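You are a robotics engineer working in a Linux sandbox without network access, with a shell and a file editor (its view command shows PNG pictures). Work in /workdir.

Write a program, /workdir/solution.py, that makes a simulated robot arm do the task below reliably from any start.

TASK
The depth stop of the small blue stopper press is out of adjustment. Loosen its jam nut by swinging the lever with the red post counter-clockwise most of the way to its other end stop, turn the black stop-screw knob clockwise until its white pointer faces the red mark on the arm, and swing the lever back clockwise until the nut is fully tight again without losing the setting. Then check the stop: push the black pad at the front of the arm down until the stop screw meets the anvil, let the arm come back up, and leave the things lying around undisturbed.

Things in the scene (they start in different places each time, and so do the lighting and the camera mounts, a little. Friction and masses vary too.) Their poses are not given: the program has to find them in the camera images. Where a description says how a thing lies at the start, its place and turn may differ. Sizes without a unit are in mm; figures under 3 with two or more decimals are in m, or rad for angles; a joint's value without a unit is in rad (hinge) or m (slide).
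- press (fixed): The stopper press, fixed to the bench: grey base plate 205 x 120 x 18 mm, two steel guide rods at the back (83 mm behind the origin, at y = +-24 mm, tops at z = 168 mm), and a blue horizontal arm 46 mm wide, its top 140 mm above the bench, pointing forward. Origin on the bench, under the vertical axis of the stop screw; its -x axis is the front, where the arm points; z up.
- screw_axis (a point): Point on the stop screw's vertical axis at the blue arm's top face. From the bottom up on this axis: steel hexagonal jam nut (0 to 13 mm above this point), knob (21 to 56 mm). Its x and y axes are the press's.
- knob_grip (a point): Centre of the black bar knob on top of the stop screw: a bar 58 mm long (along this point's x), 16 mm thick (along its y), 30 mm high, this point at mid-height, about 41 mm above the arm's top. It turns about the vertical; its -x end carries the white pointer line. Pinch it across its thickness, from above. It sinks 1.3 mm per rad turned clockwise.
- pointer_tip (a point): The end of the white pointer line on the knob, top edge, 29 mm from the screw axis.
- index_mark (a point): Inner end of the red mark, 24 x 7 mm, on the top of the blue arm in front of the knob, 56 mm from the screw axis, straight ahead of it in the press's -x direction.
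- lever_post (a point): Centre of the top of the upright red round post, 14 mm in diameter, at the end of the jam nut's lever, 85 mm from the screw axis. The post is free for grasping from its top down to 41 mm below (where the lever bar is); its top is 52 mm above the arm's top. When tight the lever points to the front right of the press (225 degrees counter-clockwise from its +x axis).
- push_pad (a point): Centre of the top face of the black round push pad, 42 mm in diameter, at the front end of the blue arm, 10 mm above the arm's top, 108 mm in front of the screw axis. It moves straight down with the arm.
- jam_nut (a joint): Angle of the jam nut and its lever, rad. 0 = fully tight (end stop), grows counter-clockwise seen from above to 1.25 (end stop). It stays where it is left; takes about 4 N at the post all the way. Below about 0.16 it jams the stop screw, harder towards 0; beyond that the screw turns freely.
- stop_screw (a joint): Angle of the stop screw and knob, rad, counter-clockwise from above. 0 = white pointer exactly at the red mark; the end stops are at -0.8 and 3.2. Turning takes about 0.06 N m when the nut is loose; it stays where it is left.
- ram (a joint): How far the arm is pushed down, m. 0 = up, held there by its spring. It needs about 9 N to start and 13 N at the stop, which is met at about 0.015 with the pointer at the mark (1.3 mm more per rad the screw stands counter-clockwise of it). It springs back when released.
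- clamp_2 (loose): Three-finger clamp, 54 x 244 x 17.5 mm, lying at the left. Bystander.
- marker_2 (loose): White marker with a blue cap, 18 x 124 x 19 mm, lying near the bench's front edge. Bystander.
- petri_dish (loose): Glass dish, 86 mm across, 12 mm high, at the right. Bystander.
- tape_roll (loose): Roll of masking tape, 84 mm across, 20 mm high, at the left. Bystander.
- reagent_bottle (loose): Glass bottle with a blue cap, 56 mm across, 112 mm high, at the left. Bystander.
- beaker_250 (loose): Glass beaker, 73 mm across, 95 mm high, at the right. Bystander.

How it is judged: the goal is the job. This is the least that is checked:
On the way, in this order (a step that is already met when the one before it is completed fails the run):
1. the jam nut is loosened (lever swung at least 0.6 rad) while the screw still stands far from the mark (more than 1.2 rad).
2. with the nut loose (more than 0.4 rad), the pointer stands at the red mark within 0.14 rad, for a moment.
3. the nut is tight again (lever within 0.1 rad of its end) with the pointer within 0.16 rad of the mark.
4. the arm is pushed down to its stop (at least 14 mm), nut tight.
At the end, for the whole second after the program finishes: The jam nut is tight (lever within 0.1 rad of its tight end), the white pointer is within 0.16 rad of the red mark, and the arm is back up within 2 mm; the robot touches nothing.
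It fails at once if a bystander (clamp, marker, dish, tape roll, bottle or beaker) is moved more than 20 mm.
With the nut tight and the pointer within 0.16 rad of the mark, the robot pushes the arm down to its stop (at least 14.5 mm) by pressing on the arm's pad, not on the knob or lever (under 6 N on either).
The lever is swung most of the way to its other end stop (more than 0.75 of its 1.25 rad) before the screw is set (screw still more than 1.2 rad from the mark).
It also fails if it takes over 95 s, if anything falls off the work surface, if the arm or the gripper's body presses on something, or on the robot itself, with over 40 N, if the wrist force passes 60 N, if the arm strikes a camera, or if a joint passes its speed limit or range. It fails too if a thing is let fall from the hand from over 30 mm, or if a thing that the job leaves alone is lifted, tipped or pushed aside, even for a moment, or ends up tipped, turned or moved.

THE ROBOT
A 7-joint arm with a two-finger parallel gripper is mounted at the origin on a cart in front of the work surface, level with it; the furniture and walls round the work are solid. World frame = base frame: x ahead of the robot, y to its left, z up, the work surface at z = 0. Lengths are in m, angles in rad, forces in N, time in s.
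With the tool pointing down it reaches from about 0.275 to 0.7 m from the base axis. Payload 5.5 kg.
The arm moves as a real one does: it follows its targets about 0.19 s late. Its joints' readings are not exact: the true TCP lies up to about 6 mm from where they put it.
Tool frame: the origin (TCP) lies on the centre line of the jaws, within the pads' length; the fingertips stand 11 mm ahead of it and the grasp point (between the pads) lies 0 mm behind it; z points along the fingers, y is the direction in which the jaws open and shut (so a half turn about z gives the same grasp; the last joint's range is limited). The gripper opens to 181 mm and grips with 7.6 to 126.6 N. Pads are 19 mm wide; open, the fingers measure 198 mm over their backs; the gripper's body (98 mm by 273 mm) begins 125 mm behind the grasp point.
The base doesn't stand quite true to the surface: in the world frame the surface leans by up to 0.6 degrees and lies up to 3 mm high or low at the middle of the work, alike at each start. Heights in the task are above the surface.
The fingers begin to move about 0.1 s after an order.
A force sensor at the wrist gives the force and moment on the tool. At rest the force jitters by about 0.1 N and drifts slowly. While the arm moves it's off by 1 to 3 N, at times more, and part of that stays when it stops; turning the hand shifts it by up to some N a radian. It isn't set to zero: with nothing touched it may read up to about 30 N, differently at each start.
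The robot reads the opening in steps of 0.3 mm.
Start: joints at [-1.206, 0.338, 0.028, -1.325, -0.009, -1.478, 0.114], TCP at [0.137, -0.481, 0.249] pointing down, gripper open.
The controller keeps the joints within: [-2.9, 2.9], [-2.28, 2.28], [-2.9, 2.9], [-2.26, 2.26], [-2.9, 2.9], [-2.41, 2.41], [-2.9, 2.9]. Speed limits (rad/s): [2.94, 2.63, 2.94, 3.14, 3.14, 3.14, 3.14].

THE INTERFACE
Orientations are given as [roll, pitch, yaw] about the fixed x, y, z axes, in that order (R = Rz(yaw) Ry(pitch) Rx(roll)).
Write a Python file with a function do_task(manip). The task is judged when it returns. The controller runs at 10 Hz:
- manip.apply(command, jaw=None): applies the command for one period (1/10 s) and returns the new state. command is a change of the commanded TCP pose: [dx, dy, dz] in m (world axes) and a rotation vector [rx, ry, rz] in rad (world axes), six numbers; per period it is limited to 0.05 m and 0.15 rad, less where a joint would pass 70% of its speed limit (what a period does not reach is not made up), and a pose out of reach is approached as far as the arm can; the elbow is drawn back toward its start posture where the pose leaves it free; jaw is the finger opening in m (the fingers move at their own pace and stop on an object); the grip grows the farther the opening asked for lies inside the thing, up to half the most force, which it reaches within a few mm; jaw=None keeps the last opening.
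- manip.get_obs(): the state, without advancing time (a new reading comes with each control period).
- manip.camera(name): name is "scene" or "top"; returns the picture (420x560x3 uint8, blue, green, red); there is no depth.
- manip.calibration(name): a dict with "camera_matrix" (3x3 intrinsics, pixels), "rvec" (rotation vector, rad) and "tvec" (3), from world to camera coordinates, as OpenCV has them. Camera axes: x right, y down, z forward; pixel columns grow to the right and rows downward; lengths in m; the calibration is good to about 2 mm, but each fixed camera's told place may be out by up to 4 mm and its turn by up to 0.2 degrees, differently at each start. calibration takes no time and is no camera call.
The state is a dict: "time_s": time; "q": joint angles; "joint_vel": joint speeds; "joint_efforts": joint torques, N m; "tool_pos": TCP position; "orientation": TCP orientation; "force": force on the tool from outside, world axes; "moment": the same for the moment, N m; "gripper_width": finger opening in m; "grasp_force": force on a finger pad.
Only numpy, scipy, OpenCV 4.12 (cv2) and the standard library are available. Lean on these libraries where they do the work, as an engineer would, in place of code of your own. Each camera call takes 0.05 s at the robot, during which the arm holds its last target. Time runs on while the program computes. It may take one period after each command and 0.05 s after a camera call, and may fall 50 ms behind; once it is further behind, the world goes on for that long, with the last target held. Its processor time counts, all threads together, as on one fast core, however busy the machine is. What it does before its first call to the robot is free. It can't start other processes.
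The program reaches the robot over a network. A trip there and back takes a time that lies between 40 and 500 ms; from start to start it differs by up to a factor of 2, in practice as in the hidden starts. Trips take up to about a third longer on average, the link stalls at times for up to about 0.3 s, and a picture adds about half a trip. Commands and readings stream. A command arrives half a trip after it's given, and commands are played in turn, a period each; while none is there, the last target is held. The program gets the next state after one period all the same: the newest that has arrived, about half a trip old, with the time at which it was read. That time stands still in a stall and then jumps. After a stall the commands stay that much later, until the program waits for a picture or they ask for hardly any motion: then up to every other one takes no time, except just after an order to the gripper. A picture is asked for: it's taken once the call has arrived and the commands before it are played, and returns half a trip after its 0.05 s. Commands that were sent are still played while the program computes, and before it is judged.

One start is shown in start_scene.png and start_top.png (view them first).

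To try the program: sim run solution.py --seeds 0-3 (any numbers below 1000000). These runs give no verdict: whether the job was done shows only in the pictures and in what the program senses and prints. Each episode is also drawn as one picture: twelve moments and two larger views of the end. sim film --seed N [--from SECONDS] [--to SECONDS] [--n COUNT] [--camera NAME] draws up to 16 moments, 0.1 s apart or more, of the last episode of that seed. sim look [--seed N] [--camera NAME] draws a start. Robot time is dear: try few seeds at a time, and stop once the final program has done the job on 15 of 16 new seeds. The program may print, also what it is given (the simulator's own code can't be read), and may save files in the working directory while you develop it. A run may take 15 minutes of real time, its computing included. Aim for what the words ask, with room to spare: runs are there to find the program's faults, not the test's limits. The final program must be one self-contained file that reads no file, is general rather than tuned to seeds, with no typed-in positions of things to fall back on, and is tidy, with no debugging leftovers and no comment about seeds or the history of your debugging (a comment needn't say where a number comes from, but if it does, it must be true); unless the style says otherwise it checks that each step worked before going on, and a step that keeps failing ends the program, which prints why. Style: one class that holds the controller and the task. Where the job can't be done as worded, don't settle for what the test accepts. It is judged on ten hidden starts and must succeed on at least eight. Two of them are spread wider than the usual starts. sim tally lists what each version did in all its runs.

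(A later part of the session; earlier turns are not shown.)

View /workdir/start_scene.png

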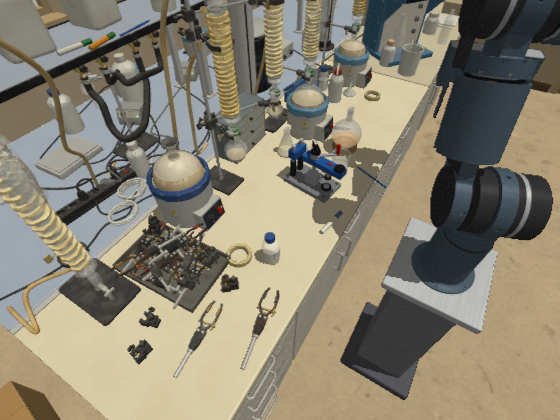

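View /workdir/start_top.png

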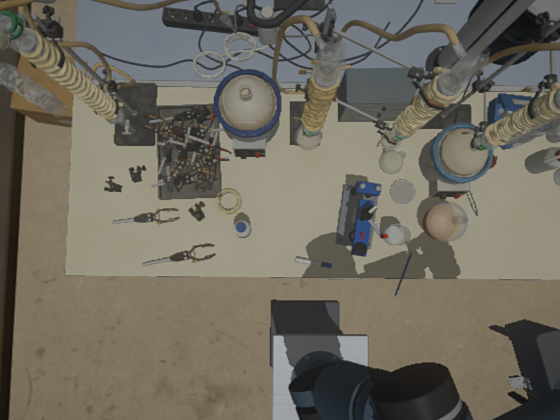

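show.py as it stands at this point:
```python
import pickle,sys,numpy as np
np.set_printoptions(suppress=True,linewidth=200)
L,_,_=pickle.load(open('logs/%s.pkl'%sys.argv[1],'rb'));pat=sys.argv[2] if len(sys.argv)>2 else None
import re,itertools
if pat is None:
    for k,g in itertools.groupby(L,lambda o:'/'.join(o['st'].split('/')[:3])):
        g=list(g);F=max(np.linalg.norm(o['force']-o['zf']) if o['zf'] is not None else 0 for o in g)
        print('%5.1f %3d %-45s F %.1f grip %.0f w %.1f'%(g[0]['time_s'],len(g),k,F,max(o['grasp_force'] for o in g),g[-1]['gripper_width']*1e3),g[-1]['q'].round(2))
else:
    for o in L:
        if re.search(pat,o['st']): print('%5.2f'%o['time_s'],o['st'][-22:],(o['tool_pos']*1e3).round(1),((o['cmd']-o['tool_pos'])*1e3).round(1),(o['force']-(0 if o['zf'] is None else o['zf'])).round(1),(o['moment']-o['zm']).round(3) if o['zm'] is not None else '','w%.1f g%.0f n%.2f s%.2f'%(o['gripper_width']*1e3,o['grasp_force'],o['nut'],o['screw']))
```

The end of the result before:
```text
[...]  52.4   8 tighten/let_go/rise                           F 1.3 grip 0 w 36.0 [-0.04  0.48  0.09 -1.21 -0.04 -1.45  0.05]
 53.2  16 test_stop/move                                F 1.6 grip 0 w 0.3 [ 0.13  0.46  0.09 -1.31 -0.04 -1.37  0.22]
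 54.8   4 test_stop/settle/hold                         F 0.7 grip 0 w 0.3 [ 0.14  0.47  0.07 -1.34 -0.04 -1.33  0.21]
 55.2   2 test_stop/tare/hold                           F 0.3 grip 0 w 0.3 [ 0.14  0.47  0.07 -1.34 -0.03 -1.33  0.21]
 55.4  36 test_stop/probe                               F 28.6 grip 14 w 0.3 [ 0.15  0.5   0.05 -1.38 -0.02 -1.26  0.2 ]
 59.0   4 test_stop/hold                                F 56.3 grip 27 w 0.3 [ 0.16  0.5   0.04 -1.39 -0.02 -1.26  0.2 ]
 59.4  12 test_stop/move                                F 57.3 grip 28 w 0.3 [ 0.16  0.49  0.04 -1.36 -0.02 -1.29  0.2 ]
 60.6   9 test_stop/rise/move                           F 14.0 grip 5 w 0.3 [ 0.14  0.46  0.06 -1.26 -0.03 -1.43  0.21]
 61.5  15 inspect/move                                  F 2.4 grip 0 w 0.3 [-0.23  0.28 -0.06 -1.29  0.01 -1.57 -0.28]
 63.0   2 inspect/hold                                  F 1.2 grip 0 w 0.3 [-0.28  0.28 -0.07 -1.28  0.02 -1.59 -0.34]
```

```bash
cd /workdir; python3 show.py 152148 'swing|^tighten(/hold)?$|test_stop/(probe|hold|move)|pinch_knob/close_on$'
```

View /workdir/pics/film_17_0.png

```text
20.44 loosen/swing [557.2 -33.5 178.1] [-0.1 -0.1 -0.1] [0.4 3.6 0.7]  w13.1 g55 n0.03 s2.39
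20.54 loosen/swing [557.2 -33.5 178.1] [ 0.1 -0.7 -0.1] [0.3 3.5 0.8]  w13.1 g55 n0.04 s2.39
20.64 loosen/swing [557.2 -33.6 178.1] [ 0.4 -1.5 -0.1] [1.1 4.4 0.2]  w13.1 g54 n0.05 s2.39
20.74 loosen/swing [557.3 -34.  178.1] [ 0.8 -2.4 -0.1] [ 5.3  6.9 -1.4]  w13.1 g54 n0.07 s2.39
20.84 loosen/swing [557.4 -34.3 178.1] [ 1.4 -3.7 -0.1] [ 3.1  7.3 -0.7]  w13.1 g54 n0.09 s2.39
20.94 loosen/swing [557.8 -35.2 178.5] [ 1.8 -4.7 -0.5] [  2.6   9.3 -13.4]  w13.1 g54 n0.11 s2.39
21.04 loosen/swing [558.1 -36.1 178.6] [ 2.4 -5.9 -0.6] [  2.   11.5 -15.5]  w13.1 g54 n0.14 s2.39
21.14 loosen/swing [558.5 -37.4 178.5] [ 3.1 -7.  -0.5] [ -0.2  13.8 -12.2]  w13.1 g54 n0.17 s2.39
21.24 loosen/swing [559.1 -39.1 178.4] [ 3.9 -7.8 -0.4] [ -2.5  12.9 -10.2]  w13.1 g54 n0.20 s2.39
21.34 loosen/swing [559.7 -41.2 178.4] [ 4.6 -8.3 -0.4] [-4.2 12.9 -9.1]  w13.1 g54 n0.24 s2.39
21.44 loosen/swing [560.6 -43.6 178.4] [ 5.4 -8.7 -0.4] [-6.3 12.3 -8.1]  w13.1 g54 n0.28 s2.39
21.54 loosen/swing [561.7 -46.4 178.4] [ 6.  -8.8 -0.4] [-7.  12.3 -8.1]  w13.1 g54 n0.32 s2.39
21.64 loosen/swing [562.9 -49.3 178.4] [ 6.8 -8.7 -0.4] [-9.2 11.1 -7.4]  w13.1 g54 n0.36 s2.39
21.74 loosen/swing [564.4 -52.3 178.3] [ 7.5 -8.7 -0.3] [-10.4  10.6  -6.7]  w13.1 g54 n0.40 s2.39
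21.84 loosen/swing [566.1 -55.4 178.3] [ 8.1 -8.5 -0.3] [-11.    9.6  -6.3]  w13.1 g54 n0.44 s2.39
21.94 loosen/swing [568.1 -58.6 178.3] [ 8.6 -8.2 -0.3] [-10.5   9.7  -6.2]  w13.1 g54 n0.49 s2.39
22.04 loosen/swing [570.3 -61.5 178.3] [ 9.  -8.  -0.3] [-10.3   9.2  -6.2]  w13.1 g54 n0.53 s2.39
22.14 loosen/swing [572.8 -64.3 178.3] [ 9.3 -7.8 -0.3] [-9.9 10.  -7.5]  w13.1 g54 n0.58 s2.39
22.24 loosen/swing [575.4 -67.1 178.3] [ 9.6 -7.5 -0.3] [-10.5  10.   -7.2]  w13.1 g54 n0.62 s2.39
22.34 loosen/swing [578.1 -69.8 178.3] [ 9.8 -7.1 -0.3] [-10.2   9.9  -7.6]  w13.1 g54 n0.67 s2.39
22.44 loosen/swing [580.9 -72.3 178.3] [10.1 -6.8 -0.3] [-10.6   9.3  -6.8]  w13.1 g54 n0.71 s2.39
22.54 loosen/swing [583.9 -74.8 178.3] [10.1 -6.3 -0.3] [-11.6   9.1  -7.9]  w13.1 g54 n0.75 s2.39
22.64 loosen/swing [586.8 -76.9 178.3] [10.2 -5.9 -0.3] [-11.8   8.5  -7.2]  w13.1 g54 n0.79 s2.39
22.74 loosen/swing [589.9 -78.9 178.3] [10.1 -5.5 -0.3] [-10.6   8.8  -6.9]  w13.1 g54 n0.83 s2.39
22.84 loosen/swing [592.9 -80.7 178.3] [10.  -5.1 -0.3] [-11.1   9.3  -7.3]  w13.1 g54 n0.87 s2.39
22.94 loosen/swing [595.9 -82.3 178.3] [ 9.8 -4.7 -0.3] [-10.8   9.7  -7.5]  w13.1 g54 n0.91 s2.39
23.04 loosen/swing [598.8 -83.8 178.3] [ 9.5 -4.1 -0.3] [-11.7   8.4  -7.2]  w13.1 g54 n0.94 s2.39
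23.14 loosen/swing [601.6 -85.1 178.3] [ 9.2 -3.7 -0.3] [-10.8   8.6  -7.3]  w13.1 g54 n0.97 s2.39
23.24 loosen/swing [604.2 -86.3 178.2] [ 8.7 -3.2 -0.2] [-11.4   8.2  -6.7]  w13.1 g54 n1.00 s2.39
23.34 loosen/swing [606.6 -87.3 178.3] [ 8.2 -2.8 -0.3] [-11.    8.4  -7.3]  w13.1 g54 n1.02 s2.39
23.44 loosen/swing [608.9 -88.1 178.2] [ 7.7 -2.4 -0.2] [-11.3   7.8  -6.9]  w13.1 g54 n1.04 s2.39
23.54 loosen/swing [610.9 -88.8 178.2] [ 7.  -2.  -0.2] [-10.7   7.5  -6.9]  w13.1 g54 n1.06 s2.39
23.64 loosen/swing [612.6 -89.4 178.2] [ 6.3 -1.6 -0.2] [-12.2   6.7  -7. ]  w13.1 g54 n1.07 s2.39
23.74 loosen/swing [614.  -89.8 178.2] [ 5.5 -1.2 -0.2] [-11.5   6.8  -7.1]  w13.1 g54 n1.08 s2.39
23.84 loosen/swing [615.1 -90.1 178.2] [ 4.6 -0.9 -0.2] [-11.1   6.3  -6.7]  w13.1 g54 n1.08 s2.39
38.44 ew/pinch_knob/close_on [639.1  -9.8 187.7] [0.4 1.4 0.3] [-4.3 -1.5  2.9]  w23.2 g3 n1.08 s0.25
38.54 ew/pinch_knob/close_on [639.1  -9.7 187.7] [0.3 1.3 0.3] [-4.9 -2.6  4.2]  w23.2 g3 n1.08 s0.25
38.64 ew/pinch_knob/close_on [639.2  -9.7 187.7] [0.2 1.2 0.3] [-5.9 -2.5  3.7]  w22.5 g5 n1.08 s0.25
38.74 ew/pinch_knob/close_on [639.2  -9.7 187.6] [0.1 1.1 0.4] [-5.9 -2.6  2.8]  w21.8 g6 n1.08 s0.25
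38.84 ew/pinch_knob/close_on [639.2  -9.7 187.6] [0.1 1.  0.4] [-6.2 -2.8  2.4]  w21.1 g7 n1.08 s0.25
38.94 ew/pinch_knob/close_on [639.   -9.8 187.3] [0.3 1.1 0.7] [-4.9 -1.6  6.8]  w20.1 g6 n1.08 s0.25
39.04 ew/pinch_knob/close_on [639.   -9.8 187.3] [0.2 1.  0.7] [-3.7 -1.2  3.5]  w19.4 g7 n1.08 s0.25
39.14 ew/pinch_knob/close_on [638.9  -9.7 187.2] [0.3 0.9 0.8] [-4.7 -1.4  5.6]  w18.7 g8 n1.08 s0.25
39.24 ew/pinch_knob/close_on [638.9  -9.8 187.1] [0.3 1.  0.9] [-4.4 -1.   6.7]  w18.0 g14 n1.08 s0.25
39.34 ew/pinch_knob/close_on [638.9  -9.9 187.1] [0.2 1.  0.9] [-3.1 -1.1  5.9]  w17.3 g23 n1.08 s0.25
39.44 ew/pinch_knob/close_on [639.   -9.8 187. ] [0.2 0.9 1. ] [-4.  -0.9  7.1]  w17.0 g42 n1.08 s0.25
39.54 ew/pinch_knob/close_on [639.   -9.9 187. ] [0.2 0.9 1. ] [-4.9 -0.7  8. ]  w16.6 g58 n1.08 s0.25
39.64 ew/pinch_knob/close_on [639.   -9.9 187. ] [0.1 0.9 1. ] [-5.3 -0.3  8.7]  w16.6 g58 n1.08 s0.25
48.17 tighten/swing [619.6 -90.6 177.7] [-0.1 -0.3  0.3] [-2.8  3.5 -2.4]  w13.1 g54 n1.08 s0.07
48.27 tighten/swing [619.6 -90.6 177.6] [-0.6 -0.1  0.4] [-0.8  4.4 -1. ]  w13.1 g54 n1.07 s0.07
48.37 tighten/swing [619.6 -90.6 177.7] [-1.6  0.2  0.3] [ 0.7  5.2 -5.4]  w13.1 g54 n1.06 s0.07
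48.47 tighten/swing [619.5 -90.6 177.7] [-2.8  0.6  0.3] [ 3.7  3.7 -6. ]  w13.1 g54 n1.04 s0.07
48.57 tighten/swing [619.2 -90.4 177.8] [-4.1  1.   0.2] [ 5.2  3.9 -7.6]  w13.1 g54 n1.02 s0.07
48.67 tighten/swing [618.5 -90.3 177.8] [-5.3  1.6  0.2] [ 7.6  5.5 -8.3]  w13.1 g54 n1.00 s0.07
48.77 tighten/swing [617.6 -90.  177.8] [-6.6  2.2  0.2] [10.5  7.5 -9.9]  w13.1 g54 n0.97 s0.07
48.87 tighten/swing [616.6 -89.7 177.8] [-8.   3.   0.2] [ 13.9  10.  -11.2]  w13.1 g54 n0.94 s0.07
48.97 tighten/swing [615.2 -89.2 177.9] [-9.1  3.8  0.1] [ 16.1   5.8 -12.2]  w13.1 g54 n0.91 s0.07
49.07 tighten/swing [613.1 -88.5 177.9] [-9.6  4.5  0.1] [ 15.9   5.2 -12.1]  w13.1 g54 n0.87 s0.07
49.17 tighten/swing [610.6 -87.6 178. ] [-9.9  5.3  0. ] [ 14.8   5.3 -12.8]  w13.1 g54 n0.83 s0.07
49.27 tighten/swing [607.9 -86.5 178. ] [-10.    5.9   0. ] [ 15.3   3.3 -13. ]  w13.1 g55 n0.79 s0.07
49.37 tighten/swing [605.1 -85.3 178. ] [-10.1   6.7  -0. ] [ 15.2   2.  -13. ]  w13.1 g55 n0.75 s0.07
49.47 tighten/swing [602.2 -83.9 178.1] [-10.1   7.4  -0.1] [ 14.9   0.9 -14. ]  w13.1 g55 n0.71 s0.07
49.57 tighten/swing [599.2 -82.4 178.1] [-10.    8.2  -0.1] [ 14.3  -0.4 -13.9]  w13.1 g55 n0.67 s0.07
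49.67 tighten/swing [596.2 -80.7 178.1] [-9.8  8.9 -0.1] [ 14.3  -1.9 -13.9]  w13.1 g55 n0.62 s0.07
49.77 tighten/swing [593.2 -78.8 178.1] [-9.5  9.6 -0.1] [ 12.4  -3.7 -13.5]  w13.1 g55 n0.58 s0.07
49.87 tighten/swing [590.1 -76.8 178.2] [-9.1 10.3 -0.2] [ 12.8  -4.8 -13.9]  w13.1 g55 n0.54 s0.07
49.97 tighten/swing [587.2 -74.7 178.2] [-8.6 10.9 -0.2] [ 11.3  -5.5 -14.3]  w13.1 g55 n0.49 s0.07
50.07 tighten/swing [584.3 -72.4 178.2] [-8.1 11.4 -0.2] [ 10.5  -6.4 -14.4]  w13.1 g55 n0.45 s0.07
50.17 tighten/swing [581.5 -70.1 178.2] [-7.6 11.9 -0.2] [  8.3  -7.4 -14. ]  w13.1 g55 n0.41 s0.07
50.27 tighten/swing [578.7 -67.7 178.2] [-6.9 12.3 -0.2] [  7.4  -9.  -12.9]  w13.1 g55 n0.37 s0.07
50.37 tighten/swing [576.2 -65.2 178.2] [-6.2 12.6 -0.2] [  6.3 -10.1 -12.6]  w13.1 g55 n0.33 s0.07
50.47 tighten/swing [573.8 -62.7 178.2] [-5.6 12.8 -0.2] [  4.4 -11.2 -12.3]  w13.1 g55 n0.29 s0.07
50.57 tighten/swing [571.6 -60.2 178.2] [-4.9 12.9 -0.2] [  3.6 -11.8 -11.9]  w13.1 g55 n0.25 s0.07
50.67 tighten/swing [569.6 -57.8 178.2] [-4.2 12.9 -0.2] [  2.  -12.1 -10.8]  w13.1 g55 n0.22 s0.07
50.73 tighten/swing [568.3 -56.2 178.2] [-4.2 13.6 -0.2] [  1.2 -13.1 -10.5]  w13.1 g55 n0.19 s0.07
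50.73 tighten/swing [568.3 -56.2 178.2] [-5.2 15.7 -0.2] [  1.2 -13.1 -10.5]  w13.1 g55 n0.16 s0.07
50.97 tighten/swing [564.8 -51.2 178.3] [-2.5 12.5 -0.3] [ -1.3 -14.  -10.9]  w13.1 g55 n0.14 s0.07
51.07 tighten/swing [564.  -50.  178.3] [-2.5 12.9 -0.3] [ -1.6 -15.2  -9. ]  w13.1 g56 n0.12 s0.07
51.17 tighten/swing [563.  -48.5 178.2] [-2.1 12.6 -0.2] [ -3.  -14.9  -7.5]  w13.1 g55 n0.10 s0.07
51.27 tighten/swing [562.  -46.8 178.2] [-1.6 11.9 -0.2] [ -3.5 -14.6  -7.7]  w13.1 g55 n0.09 s0.07
51.37 tighten/swing [561.1 -45.3 178.2] [-1.  10.9 -0.2] [ -3.8 -15.   -7.9]  w13.1 g56 n0.08 s0.07
51.47 tighten/swing [560.4 -44.  178.2] [-0.5  9.7 -0.2] [ -4.5 -14.7  -7.5]  w13.1 g56 n0.08 s0.07
51.57 tighten/hold [560.  -43.1 178.2] [-0.1  8.8 -0.2] [ -3.7 -15.2  -8. ]  w13.1 g56 n0.08 s0.07
51.67 tighten/hold [559.6 -42.4 178.2] [ 0.3  8.2 -0.2] [ -3.7 -14.9  -8.1]  w13.1 g56 n0.08 s0.07
51.77 tighten [559.4 -42.1 178.2] [ 0.2 -0.3  0. ] [ -2.8 -14.8  -8.3]  w13.1 g55 n0.08 s0.07
53.17 test_stop/move [560.  -41.4 218.9] [-1.1  4.   9.1] [-0.   0.7  0.6]  w36.0 g0 n0.08 s0.07
53.27 test_stop/move [560.1 -41.9 224.3] [-3.  17.5  3.7] [ 0.4 -0.2  0.5]  w36.0 g0 n0.08 s0.07
53.37 test_stop/move [559.7 -41.9 226.8] [-5.1 35.2  1.2] [-0.1  0.3 -0.1]  w28.7 g0 n0.08 s0.07
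53.47 test_stop/move [559.7 -38.6 228.3] [-7.8 51.3 -0.3] [-0.4 -1.5  0.4]  w9.0 g0 n0.08 s0.07
53.57 test_stop/move [559.9 -26.9 230.7] [-10.5  57.3  -2.7] [ 0.7 -1.2  0.2]  w1.0 g0 n0.08 s0.07
53.67 test_stop/move [555.3  -9.4 230.3] [-7.7 52.7 -2.3] [-0.1  0.2 -0.3]  w0.3 g0 n0.08 s0.07
53.77 test_stop/move [552.3   9.6 230.1] [-5.4 38.8 -2.1] [-0.4  0.6 -0.1]  w0.3 g0 n0.08 s0.07
53.87 test_stop/move [550.1  26.7 230.4] [-3.2 21.6 -4.4] [-0.4  0.3 -0.3]  w0.3 g0 n0.08 s0.07
53.97 test_stop/move [548.5  39.4 230. ] [-1.6  9.  -9.2] [ 0.2  1.1 -0.4]  w0.3 g0 n0.08 s0.07
54.07 test_stop/move [547.5  45.8 228.8] [ -0.6   2.6 -15.6] [-0.1  0.7  0.6]  w0.3 g0 n0.08 s0.07
54.17 test_stop/move [547.6  48.1 226.5] [ -0.7   0.2 -22.3] [-0.1 -0.2  0.5]  w0.3 g0 n0.08 s0.07
54.27 test_stop/move [548.   49.5 222.5] [ -1.1  -1.2 -27.7] [0.3 0.4 0.8]  w0.3 g0 n0.08 s0.07
54.37 test_stop/move [548.3  49.1 216.8] [ -1.4  -0.7 -31. ] [0.2 0.6 0.6]  w0.3 g0 n0.08 s0.07
54.47 test_stop/move [548.1  47.  208.1] [ -1.2   1.3 -29.9] [-0.3  0.1 -0.3]  w0.3 g0 n0.08 s0.07
54.57 test_stop/move [547.5  46.7 197.7] [ -0.6   1.6 -24.7] [ 0.  -0.2 -0.6]  w0.3 g0 n0.08 s0.07
54.67 test_stop/move [547.1  47.3 188. ] [ -0.1   1.1 -17. ] [-0.6  0.4 -0.3]  w0.3 g0 n0.08 s0.07
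55.37 test_stop/probe [547.   48.  171.6] [-0.1  0.4 -1.6] [0.3 0.2 0.2]  w0.3 g0 n0.08 s0.07
55.47 test_stop/probe [546.9  48.  171.4] [ 0.   0.3 -2.4] [0.2 0.3 0.1]  w0.3 g0 n0.08 s0.07
55.57 test_stop/probe [547.   48.1 171.2] [-0.1  0.3 -3.2] [0.3 0.2 0.1]  w0.3 g0 n0.08 s0.07
55.67 test_stop/probe [547.4  48.1 170.7] [-0.4  0.2 -3.2] [ 0.3 -0.2  0.5]  w0.3 g0 n0.08 s0.07
55.77 test_stop/probe [546.9  48.  169.5] [ 0.   0.3 -2.6] [-0.  -0.1  0.1]  w0.3 g0 n0.08 s0.07
55.87 test_stop/probe [546.8  48.  168.6] [ 0.1  0.3 -2.7] [0.  0.2 0.2]  w0.3 g0 n0.08 s0.07
55.97 test_stop/probe [546.9  48.  168. ] [ 0.   0.3 -3. ] [-0.3 -0.2  0. ]  w0.3 g0 n0.08 s0.07
56.07 test_stop/probe [547.   48.1 167.3] [-0.1  0.3 -3.2] [ 0.  -0.2  0.3]  w0.3 g0 n0.08 s0.07
56.17 test_stop/probe [547.   48.  166.5] [-0.1  0.3 -2.9] [-0.  -0.1 -0. ]  w0.3 g0 n0.08 s0.07
56.27 test_stop/probe [546.9  48.  165.6] [-0.   0.3 -2.8] [ 0.2 -0.3 -0.2]  w0.3 g0 n0.08 s0.07
56.37 test_stop/probe [546.9  48.  164.8] [-0.   0.3 -3. ] [ 0.3 -0.4  0.3]  w0.3 g0 n0.08 s0.07
56.47 test_stop/probe [546.9  48.  164. ] [-0.   0.3 -3.1] [ 0.1 -0.3  0.3]  w0.3 g0 n0.08 s0.07
56.57 test_stop/probe [547.   48.1 163.2] [-0.   0.3 -3. ] [ 0.4 -0.2  0.5]  w0.3 g0 n0.08 s0.07
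56.67 test_stop/probe [546.9  48.1 162.4] [-0.   0.3 -2.9] [0.1 0.2 0.4]  w0.3 g0 n0.08 s0.07
56.77 test_stop/probe [546.9  48.  161.7] [-0.   0.3 -3.1] [-1.   0.7  9.5]  w0.3 g5 n0.08 s0.07
56.87 test_stop/probe [546.9  48.1 161.2] [-0.   0.3 -3.4] [-2.4  0.5  9.8]  w0.3 g5 n0.08 s0.07
56.97 test_stop/probe [546.9  48.  160.5] [ 0.   0.3 -3.5] [-2.5  0.8 10. ]  w0.3 g5 n0.08 s0.07
57.07 test_stop/probe [546.9  48.  159.7] [-0.   0.3 -3.5] [-2.6  1.  10.2]  w0.3 g5 n0.08 s0.07
57.17 test_stop/probe [546.9  48.  158.8] [-0.   0.3 -3.5] [-2.3  0.7 10.2]  w0.3 g5 n0.08 s0.07
57.27 test_stop/probe [546.9  48.1 158. ] [ 0.   0.3 -3.4] [-2.6  0.7 10.5]  w0.3 g5 n0.08 s0.07
57.37 test_stop/probe [546.9  48.  157.3] [-0.   0.3 -3.5] [-2.6  0.6 10.6]  w0.3 g5 n0.08 s0.07
57.47 test_stop/probe [546.9  48.1 156.5] [-0.   0.3 -3.5] [-2.2  0.8 10.8]  w0.3 g5 n0.08 s0.07
57.57 test_stop/probe [546.9  48.1 155.7] [-0.   0.3 -3.5] [-2.5  0.6 11.3]  w0.3 g5 n0.08 s0.07
57.67 test_stop/probe [546.9  48.1 154.9] [-0.   0.3 -3.5] [-3.2  0.7 11.2]  w0.3 g5 n0.08 s0.07
57.77 test_stop/probe [546.9  48.1 154.1] [ 0.   0.3 -3.5] [-2.6  0.9 11.5]  w0.3 g6 n0.08 s0.07
57.87 test_stop/probe [546.9  48.1 153.3] [ 0.   0.3 -3.5] [-2.7  0.9 11.3]  w0.3 g6 n0.08 s0.07
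57.97 test_stop/probe [546.9  48.1 152.5] [ 0.   0.3 -3.5] [-2.7  1.2 11.5]  w0.3 g6 n0.08 s0.07
58.07 test_stop/probe [546.9  48.1 151.7] [ 0.   0.3 -3.5] [-3.   1.4 11.9]  w0.3 g6 n0.08 s0.07
58.17 test_stop/probe [546.9  48.1 150.9] [ 0.   0.3 -3.5] [-3.4  1.1 12.3]  w0.3 g6 n0.08 s0.07
58.27 test_stop/probe [546.9  48.1 150.1] [ 0.   0.3 -3.5] [-3.3  1.2 12.6]  w0.3 g6 n0.08 s0.07
58.37 test_stop/probe [546.9  48.1 149.3] [ 0.   0.2 -3.5] [-3.2  1.1 13. ]  w0.3 g6 n0.08 s0.07
58.47 test_stop/probe [546.9  48.1 148.5] [ 0.   0.2 -3.5] [-3.1  1.1 12.8]  w0.3 g6 n0.08 s0.07
58.57 test_stop/probe [546.9  48.1 147.8] [ 0.   0.3 -3.6] [-3.1  1.3 13.1]  w0.3 g6 n0.08 s0.07
58.67 test_stop/probe [546.9  48.1 146.9] [ 0.   0.2 -3.5] [-3.3  1.4 13.2]  w0.3 g6 n0.08 s0.07
58.77 test_stop/probe [546.9  48.1 146.2] [ 0.   0.2 -3.6] [-4.1  1.9 18.2]  w0.3 g9 n0.08 s0.07
58.87 test_stop/probe [546.9  48.1 145.8] [ 0.   0.2 -4. ] [-6.6  2.9 27.7]  w0.3 g14 n0.08 s0.07
58.97 test_stop/hold [546.9  48.1 145.5] [ 0.   0.2 -3.7] [-9.3  3.6 37.4]  w0.3 g19 n0.08 s0.07
59.07 test_stop/hold [546.9  48.1 145.2] [ 0.   0.2 -3.4] [-11.7   4.3  47.6]  w0.3 g24 n0.08 s0.07
59.17 test_stop/hold [546.9  48.1 145.1] [ 0.   0.2 -3.3] [-13.1   4.5  52.6]  w0.3 g26 n0.08 s0.07
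59.27 test_stop/hold [546.9  48.1 145. ] [ 0.   0.2 -3.2] [-13.8   4.6  54.4]  w0.3 g27 n0.08 s0.07
59.37 test_stop/move [546.9  48.1 145. ] [ 0.   0.2 -2.7] [-13.9   4.8  54.8]  w0.3 g27 n0.08 s0.07
59.47 test_stop/move [546.9  48.1 144.9] [-0.   0.2 -1.5] [-13.8   4.7  55.5]  w0.3 g28 n0.08 s0.07
59.57 test_stop/move [546.9  48.1 145. ] [0.  0.2 0.3] [-12.8   4.8  54.5]  w0.3 g27 n0.08 s0.07
59.67 test_stop/move [546.9  48.1 145. ] [0.  0.2 2.5] [-12.6   4.7  54.2]  w0.3 g27 n0.08 s0.07
59.77 test_stop/move [546.9  48.2 145. ] [0.  0.2 5.1] [-12.4   4.7  54. ]  w0.3 g27 n0.08 s0.07
59.87 test_stop/move [546.8  48.1 145. ] [0.1 0.2 7.8] [-5.1  5.  51.9]  w0.3 g26 n0.08 s0.07
59.97 test_stop/move [546.7  48.1 145.3] [ 0.2  0.2 10.2] [ 4.7  3.6 31.4]  w0.3 g16 n0.08 s0.07
60.07 test_stop/move [546.7  48.1 146.3] [ 0.2  0.3 11.8] [10.8  2.9 11.4]  w0.3 g6 n0.08 s0.07
60.17 test_stop/move [546.7  48.  147.8] [ 0.2  0.3 12.6] [12.3  4.1 11.3]  w0.3 g6 n0.08 s0.07
60.27 test_stop/move [546.5  47.9 149.6] [ 0.4  0.4 12.6] [11.4  4.3 11.3]  w0.3 g5 n0.08 s0.07
60.37 test_stop/move [546.2  47.8 151.9] [ 0.7  0.6 11.5] [10.6  4.  10.4]  w0.3 g5 n0.08 s0.07
60.47 test_stop/move [546.   47.8 154.2] [0.9 0.6 9.6] [ 9.8  4.  10.1]  w0.3 g5 n0.08 s0.07
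```

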